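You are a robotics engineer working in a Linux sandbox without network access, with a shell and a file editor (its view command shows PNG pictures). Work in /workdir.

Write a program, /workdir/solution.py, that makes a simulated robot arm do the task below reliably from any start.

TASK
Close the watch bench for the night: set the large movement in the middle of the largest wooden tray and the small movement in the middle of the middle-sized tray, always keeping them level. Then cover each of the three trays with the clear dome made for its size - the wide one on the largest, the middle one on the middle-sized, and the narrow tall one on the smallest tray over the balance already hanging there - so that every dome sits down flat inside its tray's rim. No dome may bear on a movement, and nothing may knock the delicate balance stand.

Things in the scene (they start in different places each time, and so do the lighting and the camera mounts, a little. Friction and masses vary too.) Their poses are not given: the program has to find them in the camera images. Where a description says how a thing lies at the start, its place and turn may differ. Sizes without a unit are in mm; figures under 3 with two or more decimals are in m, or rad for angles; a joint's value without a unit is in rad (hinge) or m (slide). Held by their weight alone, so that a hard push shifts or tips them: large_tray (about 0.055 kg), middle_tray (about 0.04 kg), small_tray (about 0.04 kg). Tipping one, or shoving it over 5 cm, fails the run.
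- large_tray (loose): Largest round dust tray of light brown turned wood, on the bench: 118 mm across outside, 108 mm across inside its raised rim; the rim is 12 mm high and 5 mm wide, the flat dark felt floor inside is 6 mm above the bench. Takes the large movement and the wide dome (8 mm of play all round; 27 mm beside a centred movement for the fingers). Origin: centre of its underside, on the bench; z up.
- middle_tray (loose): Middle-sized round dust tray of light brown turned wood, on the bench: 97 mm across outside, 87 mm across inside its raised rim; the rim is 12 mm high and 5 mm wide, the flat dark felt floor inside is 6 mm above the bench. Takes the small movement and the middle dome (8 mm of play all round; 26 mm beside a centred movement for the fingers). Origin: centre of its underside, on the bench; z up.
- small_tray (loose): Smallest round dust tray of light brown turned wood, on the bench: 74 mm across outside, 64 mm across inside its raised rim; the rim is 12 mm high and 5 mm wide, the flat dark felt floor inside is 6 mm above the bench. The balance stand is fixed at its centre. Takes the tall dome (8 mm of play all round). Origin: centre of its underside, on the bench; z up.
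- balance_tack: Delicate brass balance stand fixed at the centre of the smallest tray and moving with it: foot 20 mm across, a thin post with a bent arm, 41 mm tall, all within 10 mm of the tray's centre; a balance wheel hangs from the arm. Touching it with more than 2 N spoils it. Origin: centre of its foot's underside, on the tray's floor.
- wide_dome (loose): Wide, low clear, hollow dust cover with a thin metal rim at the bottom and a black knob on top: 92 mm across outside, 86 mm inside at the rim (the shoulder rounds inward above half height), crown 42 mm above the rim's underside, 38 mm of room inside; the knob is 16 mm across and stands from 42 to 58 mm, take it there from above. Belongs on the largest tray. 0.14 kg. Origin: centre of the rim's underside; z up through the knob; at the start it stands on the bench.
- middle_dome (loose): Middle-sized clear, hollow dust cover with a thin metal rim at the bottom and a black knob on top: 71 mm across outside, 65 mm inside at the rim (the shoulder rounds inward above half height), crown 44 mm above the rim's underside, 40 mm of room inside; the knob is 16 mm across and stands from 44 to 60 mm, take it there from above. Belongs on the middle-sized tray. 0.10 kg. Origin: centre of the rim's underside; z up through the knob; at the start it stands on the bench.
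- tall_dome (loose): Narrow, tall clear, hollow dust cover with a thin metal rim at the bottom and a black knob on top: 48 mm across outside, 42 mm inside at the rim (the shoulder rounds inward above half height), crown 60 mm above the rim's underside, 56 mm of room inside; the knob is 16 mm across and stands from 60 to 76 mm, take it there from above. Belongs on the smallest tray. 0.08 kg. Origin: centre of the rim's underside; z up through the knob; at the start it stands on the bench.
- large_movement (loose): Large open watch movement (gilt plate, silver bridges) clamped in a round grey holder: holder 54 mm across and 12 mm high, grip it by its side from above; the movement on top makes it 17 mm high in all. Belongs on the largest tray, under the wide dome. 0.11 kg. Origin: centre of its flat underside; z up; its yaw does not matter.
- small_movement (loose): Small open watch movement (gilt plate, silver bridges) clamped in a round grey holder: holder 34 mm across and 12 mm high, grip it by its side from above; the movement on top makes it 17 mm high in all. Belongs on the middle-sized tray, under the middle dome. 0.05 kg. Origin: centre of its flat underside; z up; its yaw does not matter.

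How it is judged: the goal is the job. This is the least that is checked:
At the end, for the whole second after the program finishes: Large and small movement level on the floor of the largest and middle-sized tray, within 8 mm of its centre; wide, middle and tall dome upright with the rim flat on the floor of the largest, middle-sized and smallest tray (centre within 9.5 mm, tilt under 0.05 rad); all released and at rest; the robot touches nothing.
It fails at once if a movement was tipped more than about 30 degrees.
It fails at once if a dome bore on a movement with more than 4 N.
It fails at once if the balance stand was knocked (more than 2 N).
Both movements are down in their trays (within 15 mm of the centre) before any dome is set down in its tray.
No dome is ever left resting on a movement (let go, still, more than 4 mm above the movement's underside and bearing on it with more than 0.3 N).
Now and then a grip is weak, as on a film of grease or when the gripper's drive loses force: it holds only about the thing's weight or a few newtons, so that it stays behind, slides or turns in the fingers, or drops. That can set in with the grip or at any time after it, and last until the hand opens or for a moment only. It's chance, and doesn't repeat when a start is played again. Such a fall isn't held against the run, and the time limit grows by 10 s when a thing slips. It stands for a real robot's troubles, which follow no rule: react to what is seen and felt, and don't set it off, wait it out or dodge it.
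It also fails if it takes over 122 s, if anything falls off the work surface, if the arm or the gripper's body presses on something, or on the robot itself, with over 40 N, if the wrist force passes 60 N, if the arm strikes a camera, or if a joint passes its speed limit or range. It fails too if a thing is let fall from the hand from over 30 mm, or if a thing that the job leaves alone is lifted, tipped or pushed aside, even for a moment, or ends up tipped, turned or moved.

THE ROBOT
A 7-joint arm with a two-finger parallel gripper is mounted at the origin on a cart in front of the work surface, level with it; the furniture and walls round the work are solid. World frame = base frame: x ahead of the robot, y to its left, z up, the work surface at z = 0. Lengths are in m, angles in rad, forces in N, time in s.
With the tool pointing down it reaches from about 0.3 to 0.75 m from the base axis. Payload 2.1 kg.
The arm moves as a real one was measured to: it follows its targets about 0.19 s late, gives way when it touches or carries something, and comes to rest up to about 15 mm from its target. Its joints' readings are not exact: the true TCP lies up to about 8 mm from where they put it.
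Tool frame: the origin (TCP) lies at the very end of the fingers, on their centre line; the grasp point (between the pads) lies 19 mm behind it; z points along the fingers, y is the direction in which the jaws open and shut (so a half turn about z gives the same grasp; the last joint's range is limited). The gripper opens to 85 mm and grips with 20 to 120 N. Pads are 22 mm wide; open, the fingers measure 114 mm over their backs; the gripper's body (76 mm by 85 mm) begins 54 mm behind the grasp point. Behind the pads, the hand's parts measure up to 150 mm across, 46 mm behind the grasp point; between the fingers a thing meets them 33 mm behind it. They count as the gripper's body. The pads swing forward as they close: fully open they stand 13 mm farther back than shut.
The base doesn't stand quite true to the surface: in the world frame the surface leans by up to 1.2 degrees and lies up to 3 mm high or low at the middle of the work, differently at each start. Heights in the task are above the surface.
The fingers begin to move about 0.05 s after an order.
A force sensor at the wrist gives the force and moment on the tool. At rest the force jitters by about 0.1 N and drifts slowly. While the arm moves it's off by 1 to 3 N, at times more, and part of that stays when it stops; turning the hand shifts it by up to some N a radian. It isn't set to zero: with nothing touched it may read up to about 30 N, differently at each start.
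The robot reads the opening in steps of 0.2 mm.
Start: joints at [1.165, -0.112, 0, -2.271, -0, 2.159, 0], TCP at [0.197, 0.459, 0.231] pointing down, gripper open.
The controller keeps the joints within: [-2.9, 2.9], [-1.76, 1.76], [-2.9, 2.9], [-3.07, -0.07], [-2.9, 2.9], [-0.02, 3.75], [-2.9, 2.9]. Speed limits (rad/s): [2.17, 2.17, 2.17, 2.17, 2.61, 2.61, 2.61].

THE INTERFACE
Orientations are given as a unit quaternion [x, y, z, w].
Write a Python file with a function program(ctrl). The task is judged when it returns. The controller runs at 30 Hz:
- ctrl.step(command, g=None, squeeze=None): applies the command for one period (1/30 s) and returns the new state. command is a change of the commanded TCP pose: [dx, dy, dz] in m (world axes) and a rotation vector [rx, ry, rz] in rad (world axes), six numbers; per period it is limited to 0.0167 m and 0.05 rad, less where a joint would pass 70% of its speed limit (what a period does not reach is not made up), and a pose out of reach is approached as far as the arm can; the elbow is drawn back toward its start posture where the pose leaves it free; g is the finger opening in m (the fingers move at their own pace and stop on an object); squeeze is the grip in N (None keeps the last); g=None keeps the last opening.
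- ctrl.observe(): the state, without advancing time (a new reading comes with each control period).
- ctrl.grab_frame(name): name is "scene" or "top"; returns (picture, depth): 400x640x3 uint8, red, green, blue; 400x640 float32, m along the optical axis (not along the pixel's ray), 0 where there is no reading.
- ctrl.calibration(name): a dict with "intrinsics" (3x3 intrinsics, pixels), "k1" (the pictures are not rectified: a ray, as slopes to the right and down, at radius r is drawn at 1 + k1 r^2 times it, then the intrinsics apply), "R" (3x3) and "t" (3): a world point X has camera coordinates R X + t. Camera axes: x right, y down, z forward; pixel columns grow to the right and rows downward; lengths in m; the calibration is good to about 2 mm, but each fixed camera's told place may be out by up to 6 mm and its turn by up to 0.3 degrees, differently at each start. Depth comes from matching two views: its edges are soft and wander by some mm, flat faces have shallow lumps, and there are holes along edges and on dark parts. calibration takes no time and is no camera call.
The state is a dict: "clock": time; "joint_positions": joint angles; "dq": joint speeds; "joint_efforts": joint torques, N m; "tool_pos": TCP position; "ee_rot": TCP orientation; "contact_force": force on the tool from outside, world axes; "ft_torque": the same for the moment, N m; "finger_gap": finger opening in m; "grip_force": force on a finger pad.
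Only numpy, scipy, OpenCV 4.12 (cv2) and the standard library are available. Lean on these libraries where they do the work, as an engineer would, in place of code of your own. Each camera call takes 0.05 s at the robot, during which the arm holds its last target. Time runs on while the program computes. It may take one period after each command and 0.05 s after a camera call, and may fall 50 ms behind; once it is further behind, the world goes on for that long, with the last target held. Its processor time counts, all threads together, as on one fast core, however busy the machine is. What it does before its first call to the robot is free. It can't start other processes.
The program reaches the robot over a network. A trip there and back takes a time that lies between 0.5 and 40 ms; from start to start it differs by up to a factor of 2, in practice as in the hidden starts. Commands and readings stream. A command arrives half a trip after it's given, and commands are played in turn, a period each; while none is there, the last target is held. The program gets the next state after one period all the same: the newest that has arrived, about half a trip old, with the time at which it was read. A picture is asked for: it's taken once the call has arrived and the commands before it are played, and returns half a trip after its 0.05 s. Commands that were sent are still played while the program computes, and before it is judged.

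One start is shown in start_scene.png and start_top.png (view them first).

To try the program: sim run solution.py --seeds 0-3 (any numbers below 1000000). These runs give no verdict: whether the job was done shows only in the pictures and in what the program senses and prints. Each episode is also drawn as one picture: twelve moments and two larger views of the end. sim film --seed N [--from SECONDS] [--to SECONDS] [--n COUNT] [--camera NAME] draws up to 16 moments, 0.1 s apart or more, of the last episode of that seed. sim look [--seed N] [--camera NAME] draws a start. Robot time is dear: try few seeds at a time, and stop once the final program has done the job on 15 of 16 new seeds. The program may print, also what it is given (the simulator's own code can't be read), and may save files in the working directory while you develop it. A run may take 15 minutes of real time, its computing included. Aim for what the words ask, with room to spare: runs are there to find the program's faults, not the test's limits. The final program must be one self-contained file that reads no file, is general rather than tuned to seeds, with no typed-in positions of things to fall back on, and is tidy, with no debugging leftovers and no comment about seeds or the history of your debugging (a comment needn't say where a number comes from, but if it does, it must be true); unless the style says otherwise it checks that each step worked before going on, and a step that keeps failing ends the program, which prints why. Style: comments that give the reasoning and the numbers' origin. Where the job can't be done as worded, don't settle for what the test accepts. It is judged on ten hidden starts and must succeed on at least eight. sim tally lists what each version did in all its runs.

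View /workdir/start_scene.png

View /workdir/start_top.png

```bash
cd /workdir; ls -la; sim --help; sim run --help; sim look --help; sim film --help; nproc; python3 -c "import numpy, scipy, cv2; print(numpy.__version__, scipy.__version__)"; python3 -c "import matplotlib"
```

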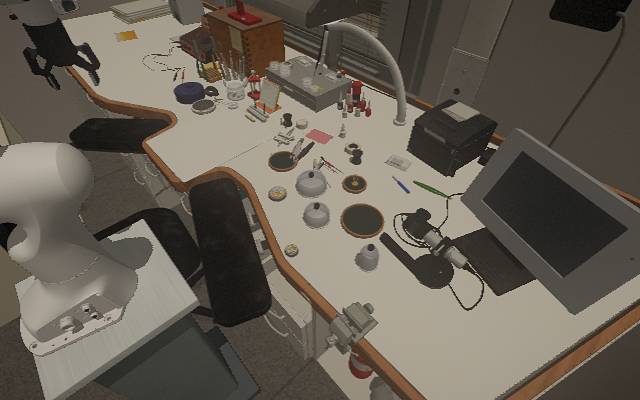

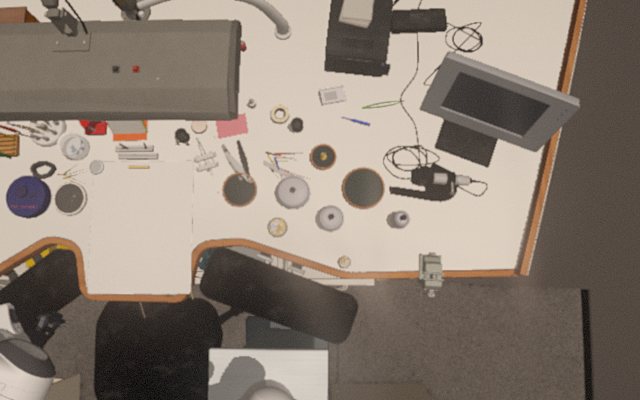

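```text
total 824
drwxr-xr-x  3 agent agent   4096 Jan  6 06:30 .
drwxr-xr-x 23 root  root    4096 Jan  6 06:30 ..
drwxr-xr-x  2 agent agent   4096 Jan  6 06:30 pics
-rw-r--r--  1 agent agent 401807 Jan  1  1970 start_scene.png
-rw-r--r--  1 agent agent 425465 Jan  1  1970 start_top.png
usage: sim [-h] {run,look,film,tally} ...

positional arguments:
  {run,look,film,tally}

options:
  -h, --help            show this help message and exit
usage: sim run [-h] [--seeds SEEDS] [--film] program

positional arguments:
  program

options:
  -h, --help     show this help message and exit
  --seeds SEEDS
  --film
usage: sim look [-h] [--seed SEED] [--camera CAMERA]

options:
  -h, --help       show this help message and exit
  --seed SEED
  --camera CAMERA
usage: sim film [-h] [--seed SEED] [--from START] [--to STOP] [--n N]
                [--camera CAMERA]

options:
  -h, --help       show this help message and exit
  --seed SEED
  --from START
  --to STOP
  --n N
  --camera CAMERA
4
2.3.5 1.16.1
Traceback (most recent call last):
  File "<string>", line 1, in <module>
    import matplotlib
ModuleNotFoundError: No module named 'matplotlib'
```

```bash
cd /workdir; mkdir -p data; cat > cap.py <<'E'
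import numpy as np, pickle, time, os
def program(ctrl):
    d={'s':ctrl.observe()}
    for n in ('top','scene'):
        d[n]=[ctrl.grab_frame(n) for _ in range(4)]
        d[n+'_cal']=ctrl.calibration(n)
    k=len([f for f in os.listdir('/workdir/data') if f.startswith('cap')])
    pickle.dump(d,open('/workdir/data/cap_%d.pkl'%(time.time()*1000),'wb'))
    print(d['s'],d['top_cal'],d['scene_cal'], ctrl.observe()['clock'])
E
time sim run cap.py --seeds 0-1; ls -la data pics
```

```text
seed 0: ran (1.92 s)
  peaks (forces smoothed over 0.04 s; joint_speed as a share of its limit): {'wrist_N': 0.04, 'joint_speed': 0.0}
  printed:
    {'clock': 0.0, 'joint_positions': array([ 1.16499828e+00, -1.12328624e-01, -1.77298024e-04, -2.26995220e+00,
           -1.91331153e-07,  2.15937113e+00,  3.28554339e-06]), 'dq': array([-1.13509224e-03,  7.22810669e-06, -8.84067536e-04, -2.14215029e-04,
            4.62490030e-04,  1.97399455e-03,  4.72542762e-04]), 'joint_efforts': array([ -0.10652274, -26.20101431,  -0.22764524,  22.1609635 ,
             0.57650113,   2.36547633,  -0.02675659]), 'tool_pos': array([0.19764798, 0.45980835, 0.23207904]), 'ee_rot': array([ 8.35139466e-01,  5.50037552e-01,  7.24304113e-04, -4.88845972e-04]), 'contact_force': array([  5.05646334,   9.57682743, -16.03214658]), 'ft_torque': array([ 0.22566879, -0.3019204 , -0.11032793]), 'grip_force': 0.0, 'finger_gap': 0.085409} {'intrinsics': array([[495.46389303,   0.        , 322.58592795],
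           [  0.        , 495.46389303, 202.01283951],
           [  0.        ,   0.        ,   1.        ]]), 'k1': -0.08253371870957951, 'R': array([[ 0.00261877, -0.99995662, -0.00893847],
           [-0.98828376, -0.00122392, -0.15262277],
           [ 0.15260521,  0.00923343, -0.9882441 ]]), 't': array([-0.12207941,  0.55168669,  1.27343248])} {'intrinsics': array([[310.62843651,   0.        , 319.7517717 ],
           [  0.        , 310.62843651, 201.4980347 ],
           [  0.        ,   0.        ,   1.        ]]), 'k1': 1.7524216264422183e-05, 'R': array([[ 0.73411479, -0.67829379, -0.03151202],
           [-0.51740965, -0.52873127, -0.67285251],
           [ 0.43973028,  0.5102556 , -0.7391052 ]]), 't': array([-0.48583599,  0.218857  ,  0.71043301])} 0.6083
seed 1: ran (1.82 s)
  peaks (forces smoothed over 0.04 s; joint_speed as a share of its limit): {'wrist_N': 0.03, 'joint_speed': 0.0}
  printed:
    {'clock': 0.0, 'joint_positions': array([ 1.16500033e+00, -1.12315147e-01, -1.27240872e-04, -2.26995378e+00,
            4.50191115e-07,  2.15938648e+00, -8.58971442e-07]), 'dq': array([-0.00093017,  0.00021582,  0.00137254,  0.00124381,  0.00068248,
            0.00048597,  0.00064135]), 'joint_efforts': array([-3.98403066e-01, -2.57493691e+01, -5.42778032e-01,  2.23196092e+01,
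            5.86693669e-01,  2.40511343e+00, -2.47486701e-02]), 'tool_pos': array([0.19762548, 0.45982049, 0.23207294]), 'ee_rot': array([ 8.35124180e-01,  5.50060761e-01,  7.25811311e-04, -4.86822848e-04]), 'contact_force': array([ 1.38700137, -9.23089573, -4.13683161]), 'ft_torque': array([-0.09965314,  0.03162887, -0.11412411]), 'grip_force': 0.0, 'finger_gap': 0.085409} {'intrinsics': array([[495.46389303,   0.        , 322.58592795],
           [  0.        , 495.46389303, 202.01283951],
           [  0.        ,   0.        ,   1.        ]]), 'k1': -0.08253371870957951, 'R': array([[-0.01907921, -0.999802  ,  0.00565135],
           [-0.99350689,  0.01832438, -0.11228662],
           [ 0.11216083, -0.00775699, -0.99365979]]), 't': array([-0.12787286,  0.52269097,  1.28580293])} {'intrinsics': array([[310.62843651,   0.        , 319.7517717 ],
           [  0.        , 310.62843651, 201.4980347 ],
           [  0.        ,   0.        ,   1.        ]]), 'k1': 1.7524216264422183e-05, 'R': array([[ 0.7359972 , -0.67682964, -0.01448318],
           [-0.51107606, -0.54146922, -0.66754202],
           [ 0.44397003,  0.49871106, -0.74443126]]), 't': array([-0.49825243,  0.2424946 ,  0.68966549])} 0.5167
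2 run
data:
total 28016
drwxr-xr-x 2 agent agent     4096 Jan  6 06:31 .
drwxr-xr-x 4 agent agent     4096 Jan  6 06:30 ..
-rw-r--r-- 1 agent agent 14338226 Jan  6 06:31 cap_1799217090693.pkl
-rw-r--r-- 1 agent agent 14338226 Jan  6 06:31 cap_1799217091711.pkl

pics:
total 8
drwxr-xr-x 2 agent agent 4096 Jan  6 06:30 .
drwxr-xr-x 4 agent agent 4096 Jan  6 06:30 ..

real	0m45.556s
user	0m0.094s
sys	0m0.008s
```

```bash
cd /workdir; time sim run cap.py --seeds 2-11 | grep seed; ls data pics; cat > view.py <<'E'
import pickle,glob,sys,numpy as np,cv2
fs=sorted(glob.glob('data/cap_*.pkl'))
def proj(c,X):
    p=X@c['R'].T+c['t']; s=p[...,:2]/p[...,2:]; s=s*(1+c['k1']*(s**2).sum(-1,keepdims=True)); K=c['intrinsics']
    return s*K[0,0]+K[:2,2]
ims=[]
for f in fs:
    d=pickle.load(open(f,'rb'))
    im=d['top'][0][0][100:300,190:450,::-1]
    ims.append(cv2.resize(im,None,fx=2,fy=2,interpolation=cv2.INTER_CUBIC))
cv2.imwrite('v.png',np.vstack([np.hstack(ims[i:i+3]) for i in range(0,12,3)]))
d=pickle.load(open(fs[0],'rb'))
rows=[]
for n,sl in (('top',np.s_[120:280,210:430]),('scene',np.s_[120:280,220:440])):
    im=np.mean([f[0] for f in d[n]],0).astype(np.uint8)[sl][...,::-1]
    c=d[n+'_cal'];K=c['intrinsics'];D=d[n][0][1]
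    v,u=np.mgrid[:400,:640]; s=np.stack([(u-K[0,2])/K[0,0],(v-K[1,2])/K[0,0]],-1); r=s.copy()
    for i in range(6): r=s/(1+c['k1']*(r**2).sum(-1,keepdims=True))
    P=(np.dstack([r,np.ones_like(D)])*D[...,None]-c['t'])@c['R']
    h=cv2.applyColorMap(np.clip((P[...,2]+.015)/.09*255,0,255).astype(np.uint8),cv2.COLORMAP_TURBO);h[D==0]=0
    rows.append(cv2.resize(np.hstack([im,h[sl]]),None,fx=4,fy=4,interpolation=cv2.INTER_NEAREST))
    print(-c['R'].T@c['t'])
cv2.imwrite('v2.png',np.vstack(rows))
E
python3 view.py
```

View /workdir/v.png

View /workdir/v2.png

```text
seed 2: ran (1.82 s)
seed 3: ran (1.82 s)
seed 4: ran (1.82 s)
seed 5: ran (1.87 s)
seed 6: ran (1.82 s)
seed 7: ran (1.82 s)
seed 8: ran (1.89 s)
seed 9: ran (1.85 s)
seed 10: ran (1.82 s)
seed 11: ran (1.9 s)
data:
cap_1799217090693.pkl
cap_1799217091711.pkl
cap_1799217159961.pkl
cap_1799217162488.pkl
cap_1799217171636.pkl
cap_1799217171756.pkl
cap_1799217225042.pkl
cap_1799217238788.pkl
cap_1799217238799.pkl
cap_1799217240547.pkl
cap_1799217271009.pkl
cap_1799217279915.pkl

pics:
[ 0.37264064 -0.12745157  1.33706452]
[ 0.18445477 -0.54987246  0.6680676 ]

real	2m51.841s
user	0m0.119s
sys	0m0.054s
```

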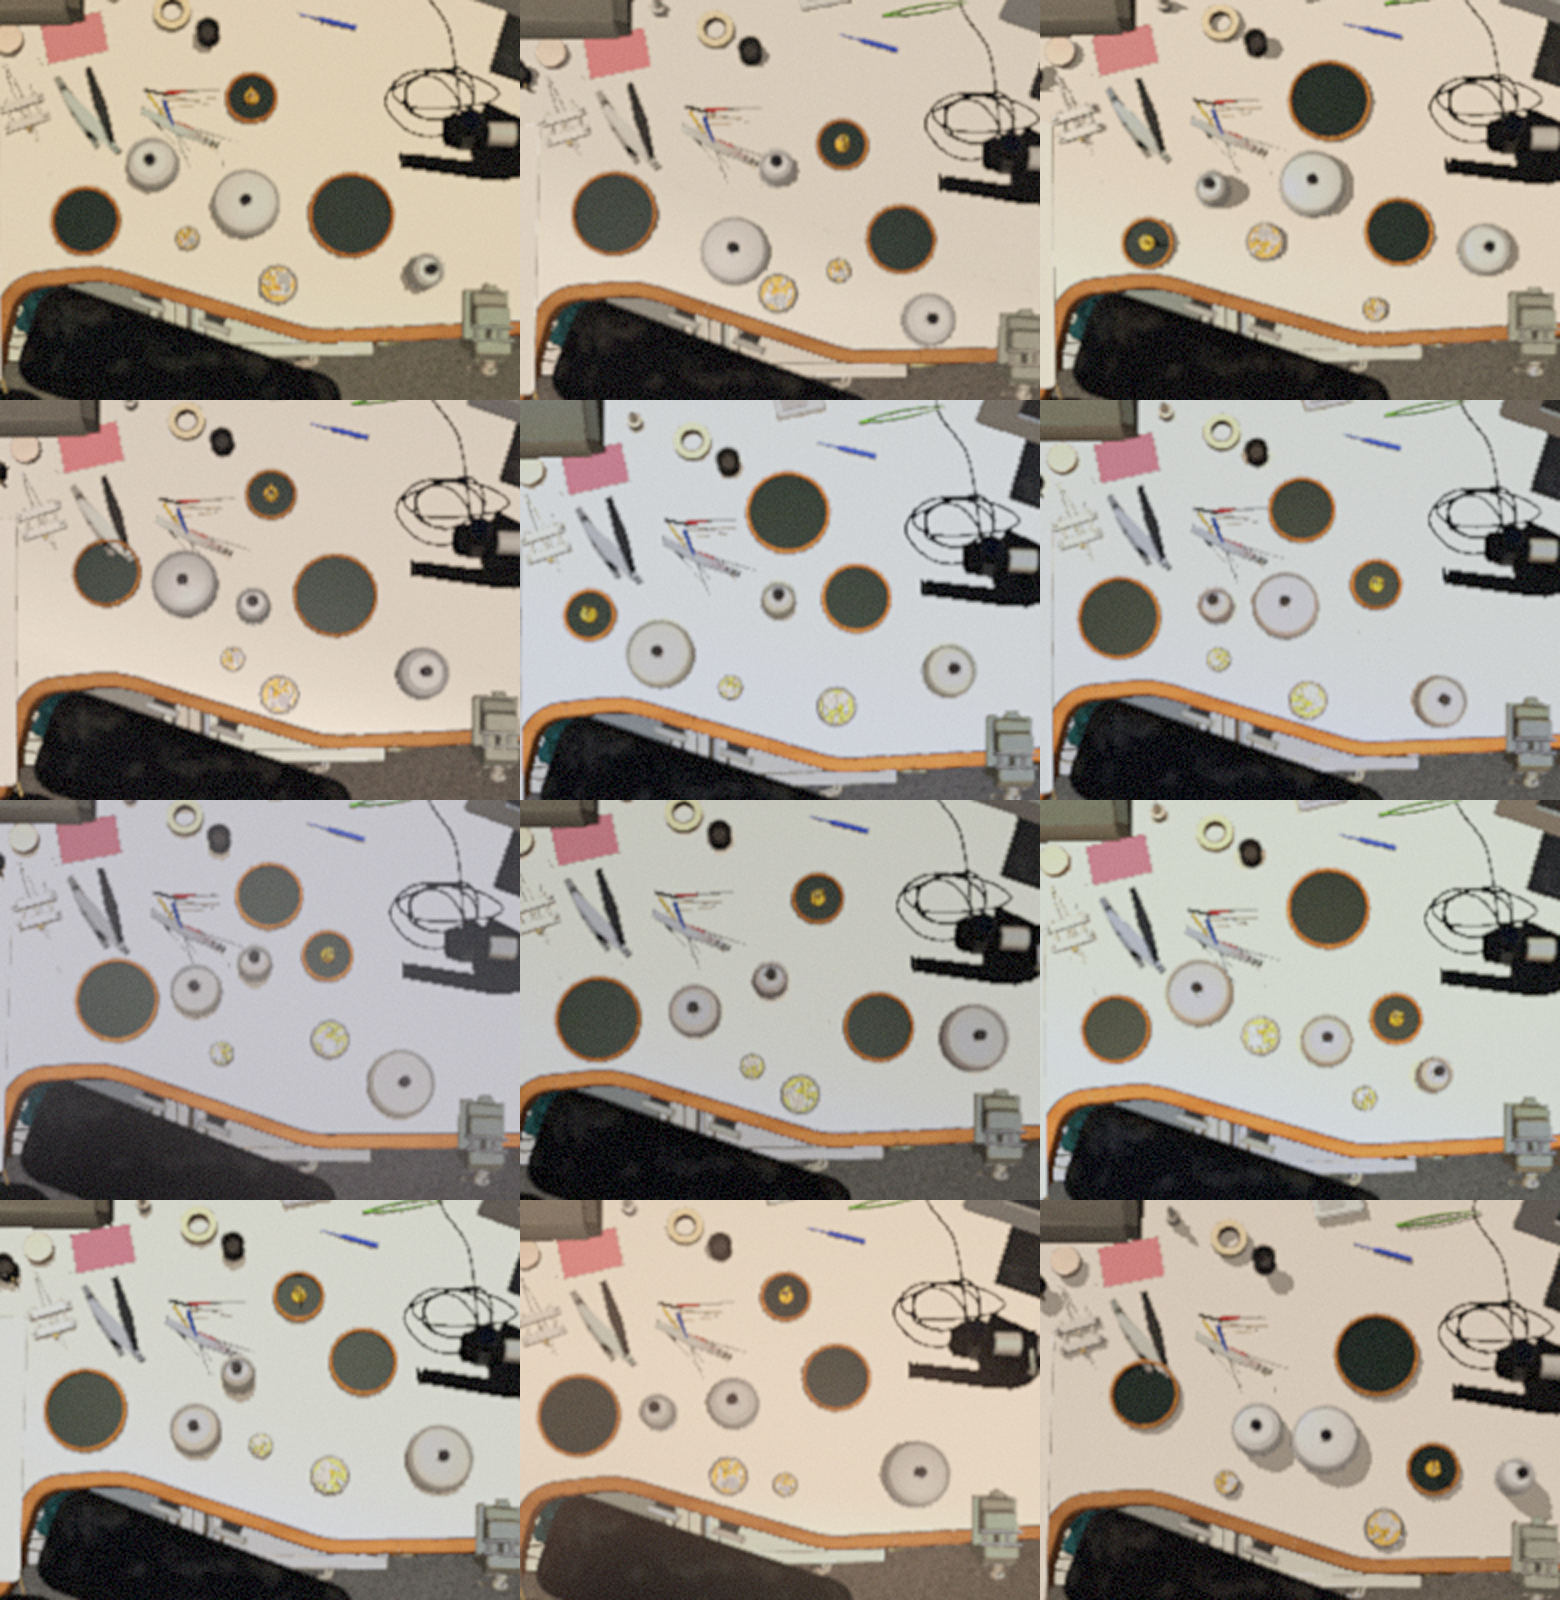

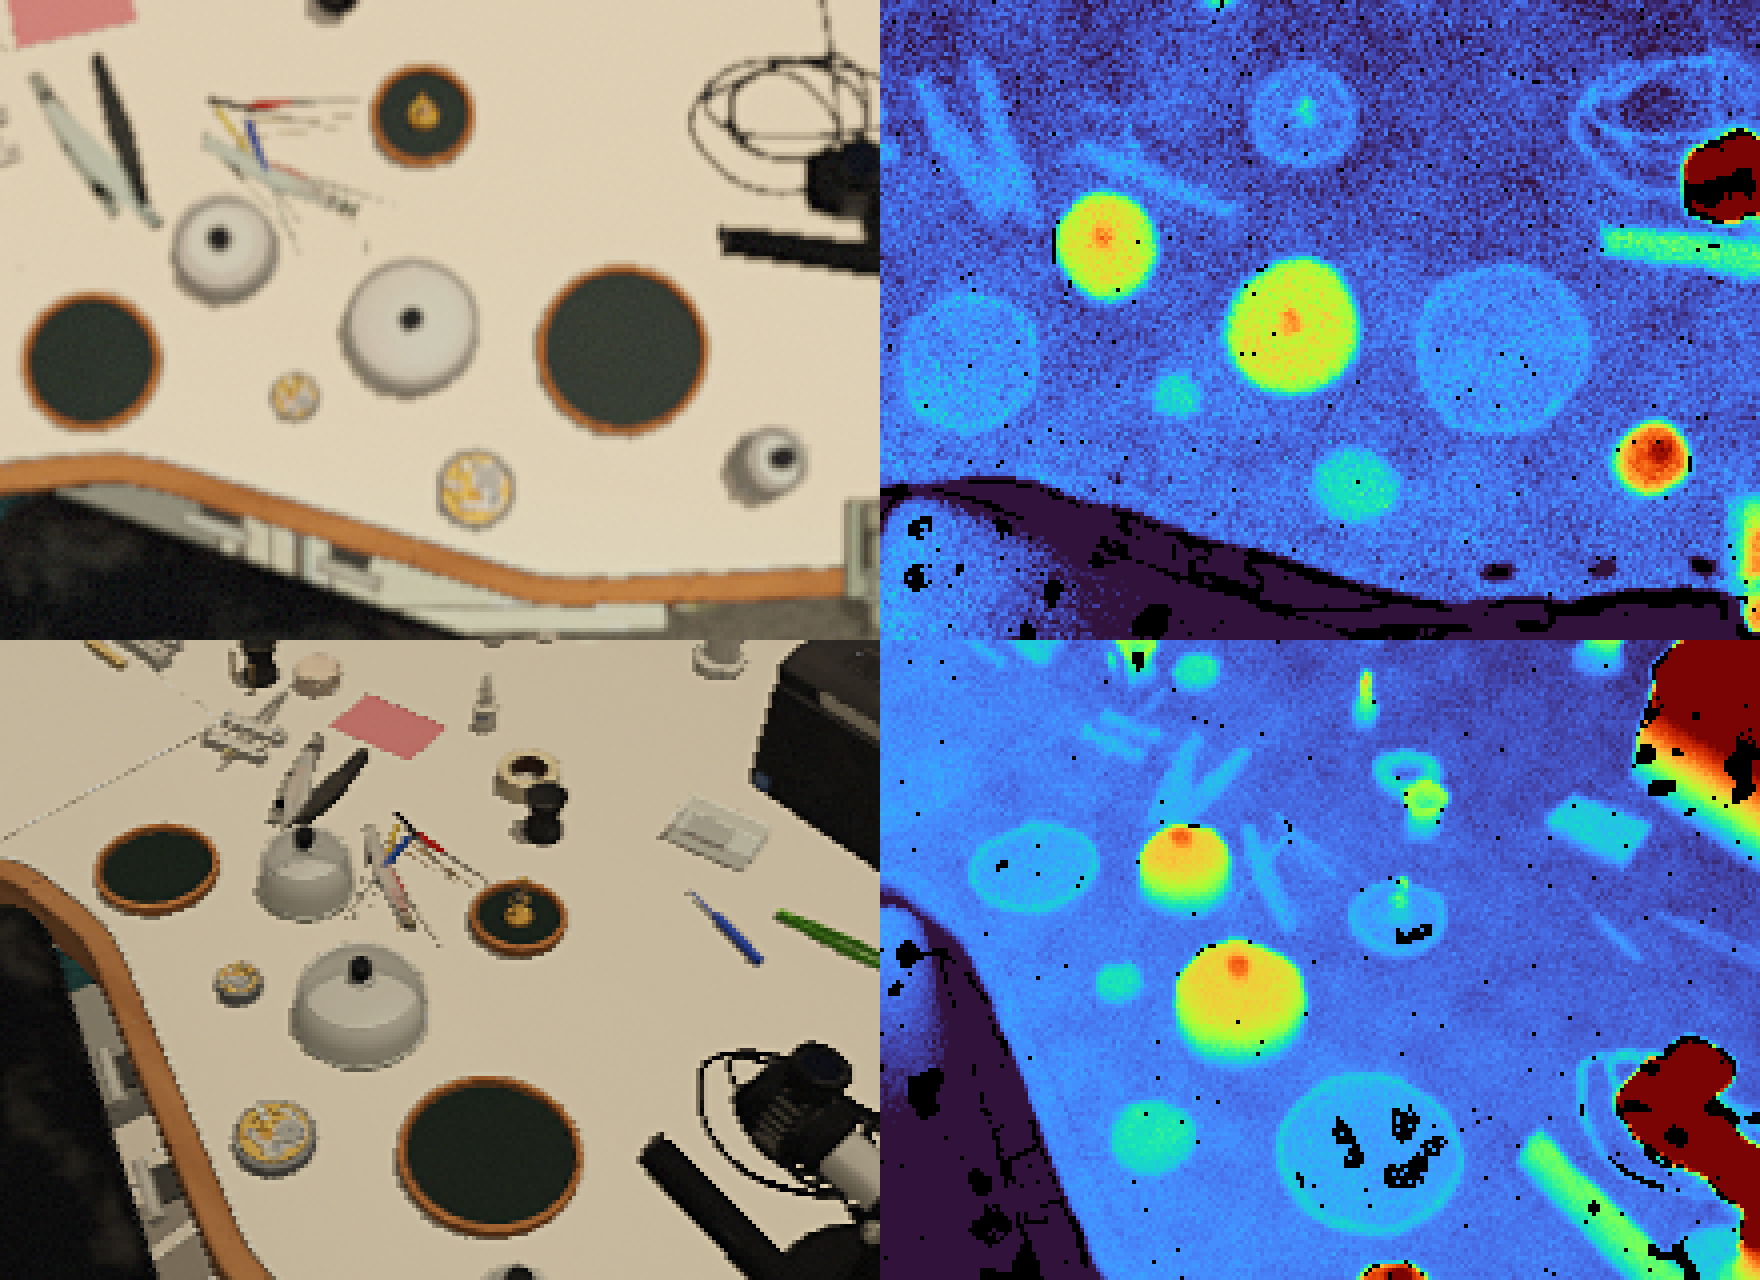

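```bash
cd /workdir; cat > hm.py <<'E'
import pickle,glob,sys,numpy as np,cv2
fs=sorted(glob.glob('data/cap_*.pkl'))
def cloud(c,D):
    K=c['intrinsics']
    v,u=np.mgrid[:400,:640]; s=np.stack([(u-K[0,2])/K[0,0],(v-K[1,2])/K[0,0]],-1); r=s.copy()
    for i in range(6): r=s/(1+c['k1']*(r**2).sum(-1,keepdims=True))
    return (np.dstack([r,np.ones_like(D)])*D[...,None]-c['t'])@c['R']
if __name__=='__main__':
  H=np.full((200,280),-1.)
  d=pickle.load(open(fs[0],'rb'))
  for n in('top','scene'):
    for im,D in d[n]:
        P=cloud(d[n+'_cal'],D)[D>0]
        i=((1.1-P[:,0])/.005).astype(int);j=((.7-P[:,1])/.005).astype(int);m=(i>=0)&(i<200)&(j>=0)&(j<280)
        np.maximum.at(H,(i[m],j[m]),P[m,2])
  h=cv2.applyColorMap(np.clip((H+.05)/.6*255,0,255).astype(np.uint8),cv2.COLORMAP_TURBO);h=cv2.resize(h,None,fx=5,fy=5,interpolation=0)
  for x in np.arange(.2,1.1,.1): cv2.line(h,(0,int((1.1-x)*1000)),(1400,int((1.1-x)*1000)),(255,255,255));cv2.putText(h,'%.1f'%x,(0,int((1.1-x)*1000)),0,.6,(255,255,255))
  for y in np.arange(-.6,.7,.1): cv2.line(h,(int((.7-y)*1000),0),(int((.7-y)*1000),1000),(255,255,255));cv2.putText(h,'%.1f'%y,(int((.7-y)*1000),20),0,.6,(255,255,255))
  cv2.imwrite('v.png',h)
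  np.set_printoptions(linewidth=200,precision=2,suppress=True);print(H[60:110:4,100:150:4])
  for f in fs:
    d=pickle.load(open(f,'rb'));o=[]
    for n in('top','scene'):
        D=np.stack([x[1] for x in d[n]]);P=cloud(d[n+'_cal'],np.median(D,0));m=(P[...,0]>.42)&(P[...,0]<.8)&(P[...,1]>-.35)&(P[...,1]<.2)&(abs(P[...,2])<.02)
        Q=P[m];A=np.c_[Q[:,0]-.55,Q[:,1]+.12,np.ones(len(Q))];k=np.ones(len(Q),bool)
        for t in(.008,.005,.003,.003,.003): w=np.linalg.lstsq(A[k],Q[k,2],rcond=None)[0];k=abs(A@w-Q[:,2])<t
        o+=list(w*1000)+[np.median(D.std(0)[m])*1000,(A@w-Q[:,2])[k].std()*1000]
    print(np.array(o))
E
python3 hm.py
```

View /workdir/v.png

```text
[[ 0.45  0.46  0.45  0.45  0.46  0.45  0.46  0.45  0.44  0.    0.01  0.    0.02]
 [ 0.45  0.45  0.46  0.45  0.45  0.46  0.45  0.46  0.45 -0.    0.01  0.01  0.02]
 [ 0.45  0.46  0.46  0.46  0.45  0.46  0.46  0.46  0.45 -0.   -0.   -0.   -0.  ]
 [ 0.46  0.45  0.46  0.46  0.46  0.46  0.46  0.46  0.45 -0.   -0.   -0.   -0.  ]
 [ 0.46  0.46  0.46  0.46  0.46  0.46  0.46  0.46  0.45 -0.   -0.   -0.   -0.  ]
 [ 0.45  0.45  0.45  0.45  0.45  0.45  0.45  0.45  0.45 -0.   -0.   -0.   -0.  ]
 [ 0.44  0.44  0.44  0.44  0.44  0.44  0.44  0.44  0.44  0.    0.    0.    0.  ]
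 [ 0.41  0.01  0.01 -0.    0.01  0.01  0.01  0.41 -0.    0.01  0.01 -0.   -0.  ]
 [ 0.01  0.01 -0.    0.    0.    0.01  0.01  0.    0.    0.    0.01  0.01  0.  ]
 [-0.   -0.    0.   -0.    0.    0.01  0.01 -0.   -0.    0.03  0.03  0.    0.01]
 [ 0.    0.    0.    0.   -0.   -0.   -0.    0.    0.04  0.05  0.04  0.04  0.  ]
 [-0.    0.    0.   -0.   -0.    0.   -0.    0.01  0.04  0.05  0.04  0.04  0.  ]
 [-0.    0.    0.    0.    0.01  0.01  0.   -0.    0.02  0.04  0.05  0.    0.  ]]
[-19.08   3.38  -5.05   2.31   1.49 -14.82   2.85  -1.51   1.36   1.02]
[-4.25 11.68  6.19  2.27  1.46 -4.43 15.81  8.17  1.34  1.  ]
[ 6.02 15.51  1.43  2.34  1.49  5.64 18.59 -1.51  1.38  1.02]
[19.47  2.4  -0.01  2.36  1.5  22.27  3.79 -4.71  1.41  0.97]
[-15.67  -2.2   -3.31   2.28   1.47 -12.75  -3.63   5.42   1.36   1.  ]
[-1.57 19.55 -6.19  2.38  1.53 -1.35 16.08 -2.91  1.35  1.  ]
[-12.83   2.44   1.98   2.37   1.49 -12.82   3.52   5.47   1.35   0.97]
[13.24 17.21  1.34  2.25  1.46  6.74 17.97 -0.46  1.36  1.02]
[-7.56 -1.05 -0.48  2.34  1.49 -1.78 -3.54 -0.5   1.39  0.99]
[-12.71  -6.68  -4.81   2.38   1.5  -11.7   -1.88   2.79   1.35   0.98]
[-15.07  14.09   0.71   2.37   1.48 -11.76  10.22   8.11   1.35   1.  ]
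[ 2.03 -7.74 -3.07  2.31  1.49  3.93 -7.64 -5.75  1.39  1.01]
```

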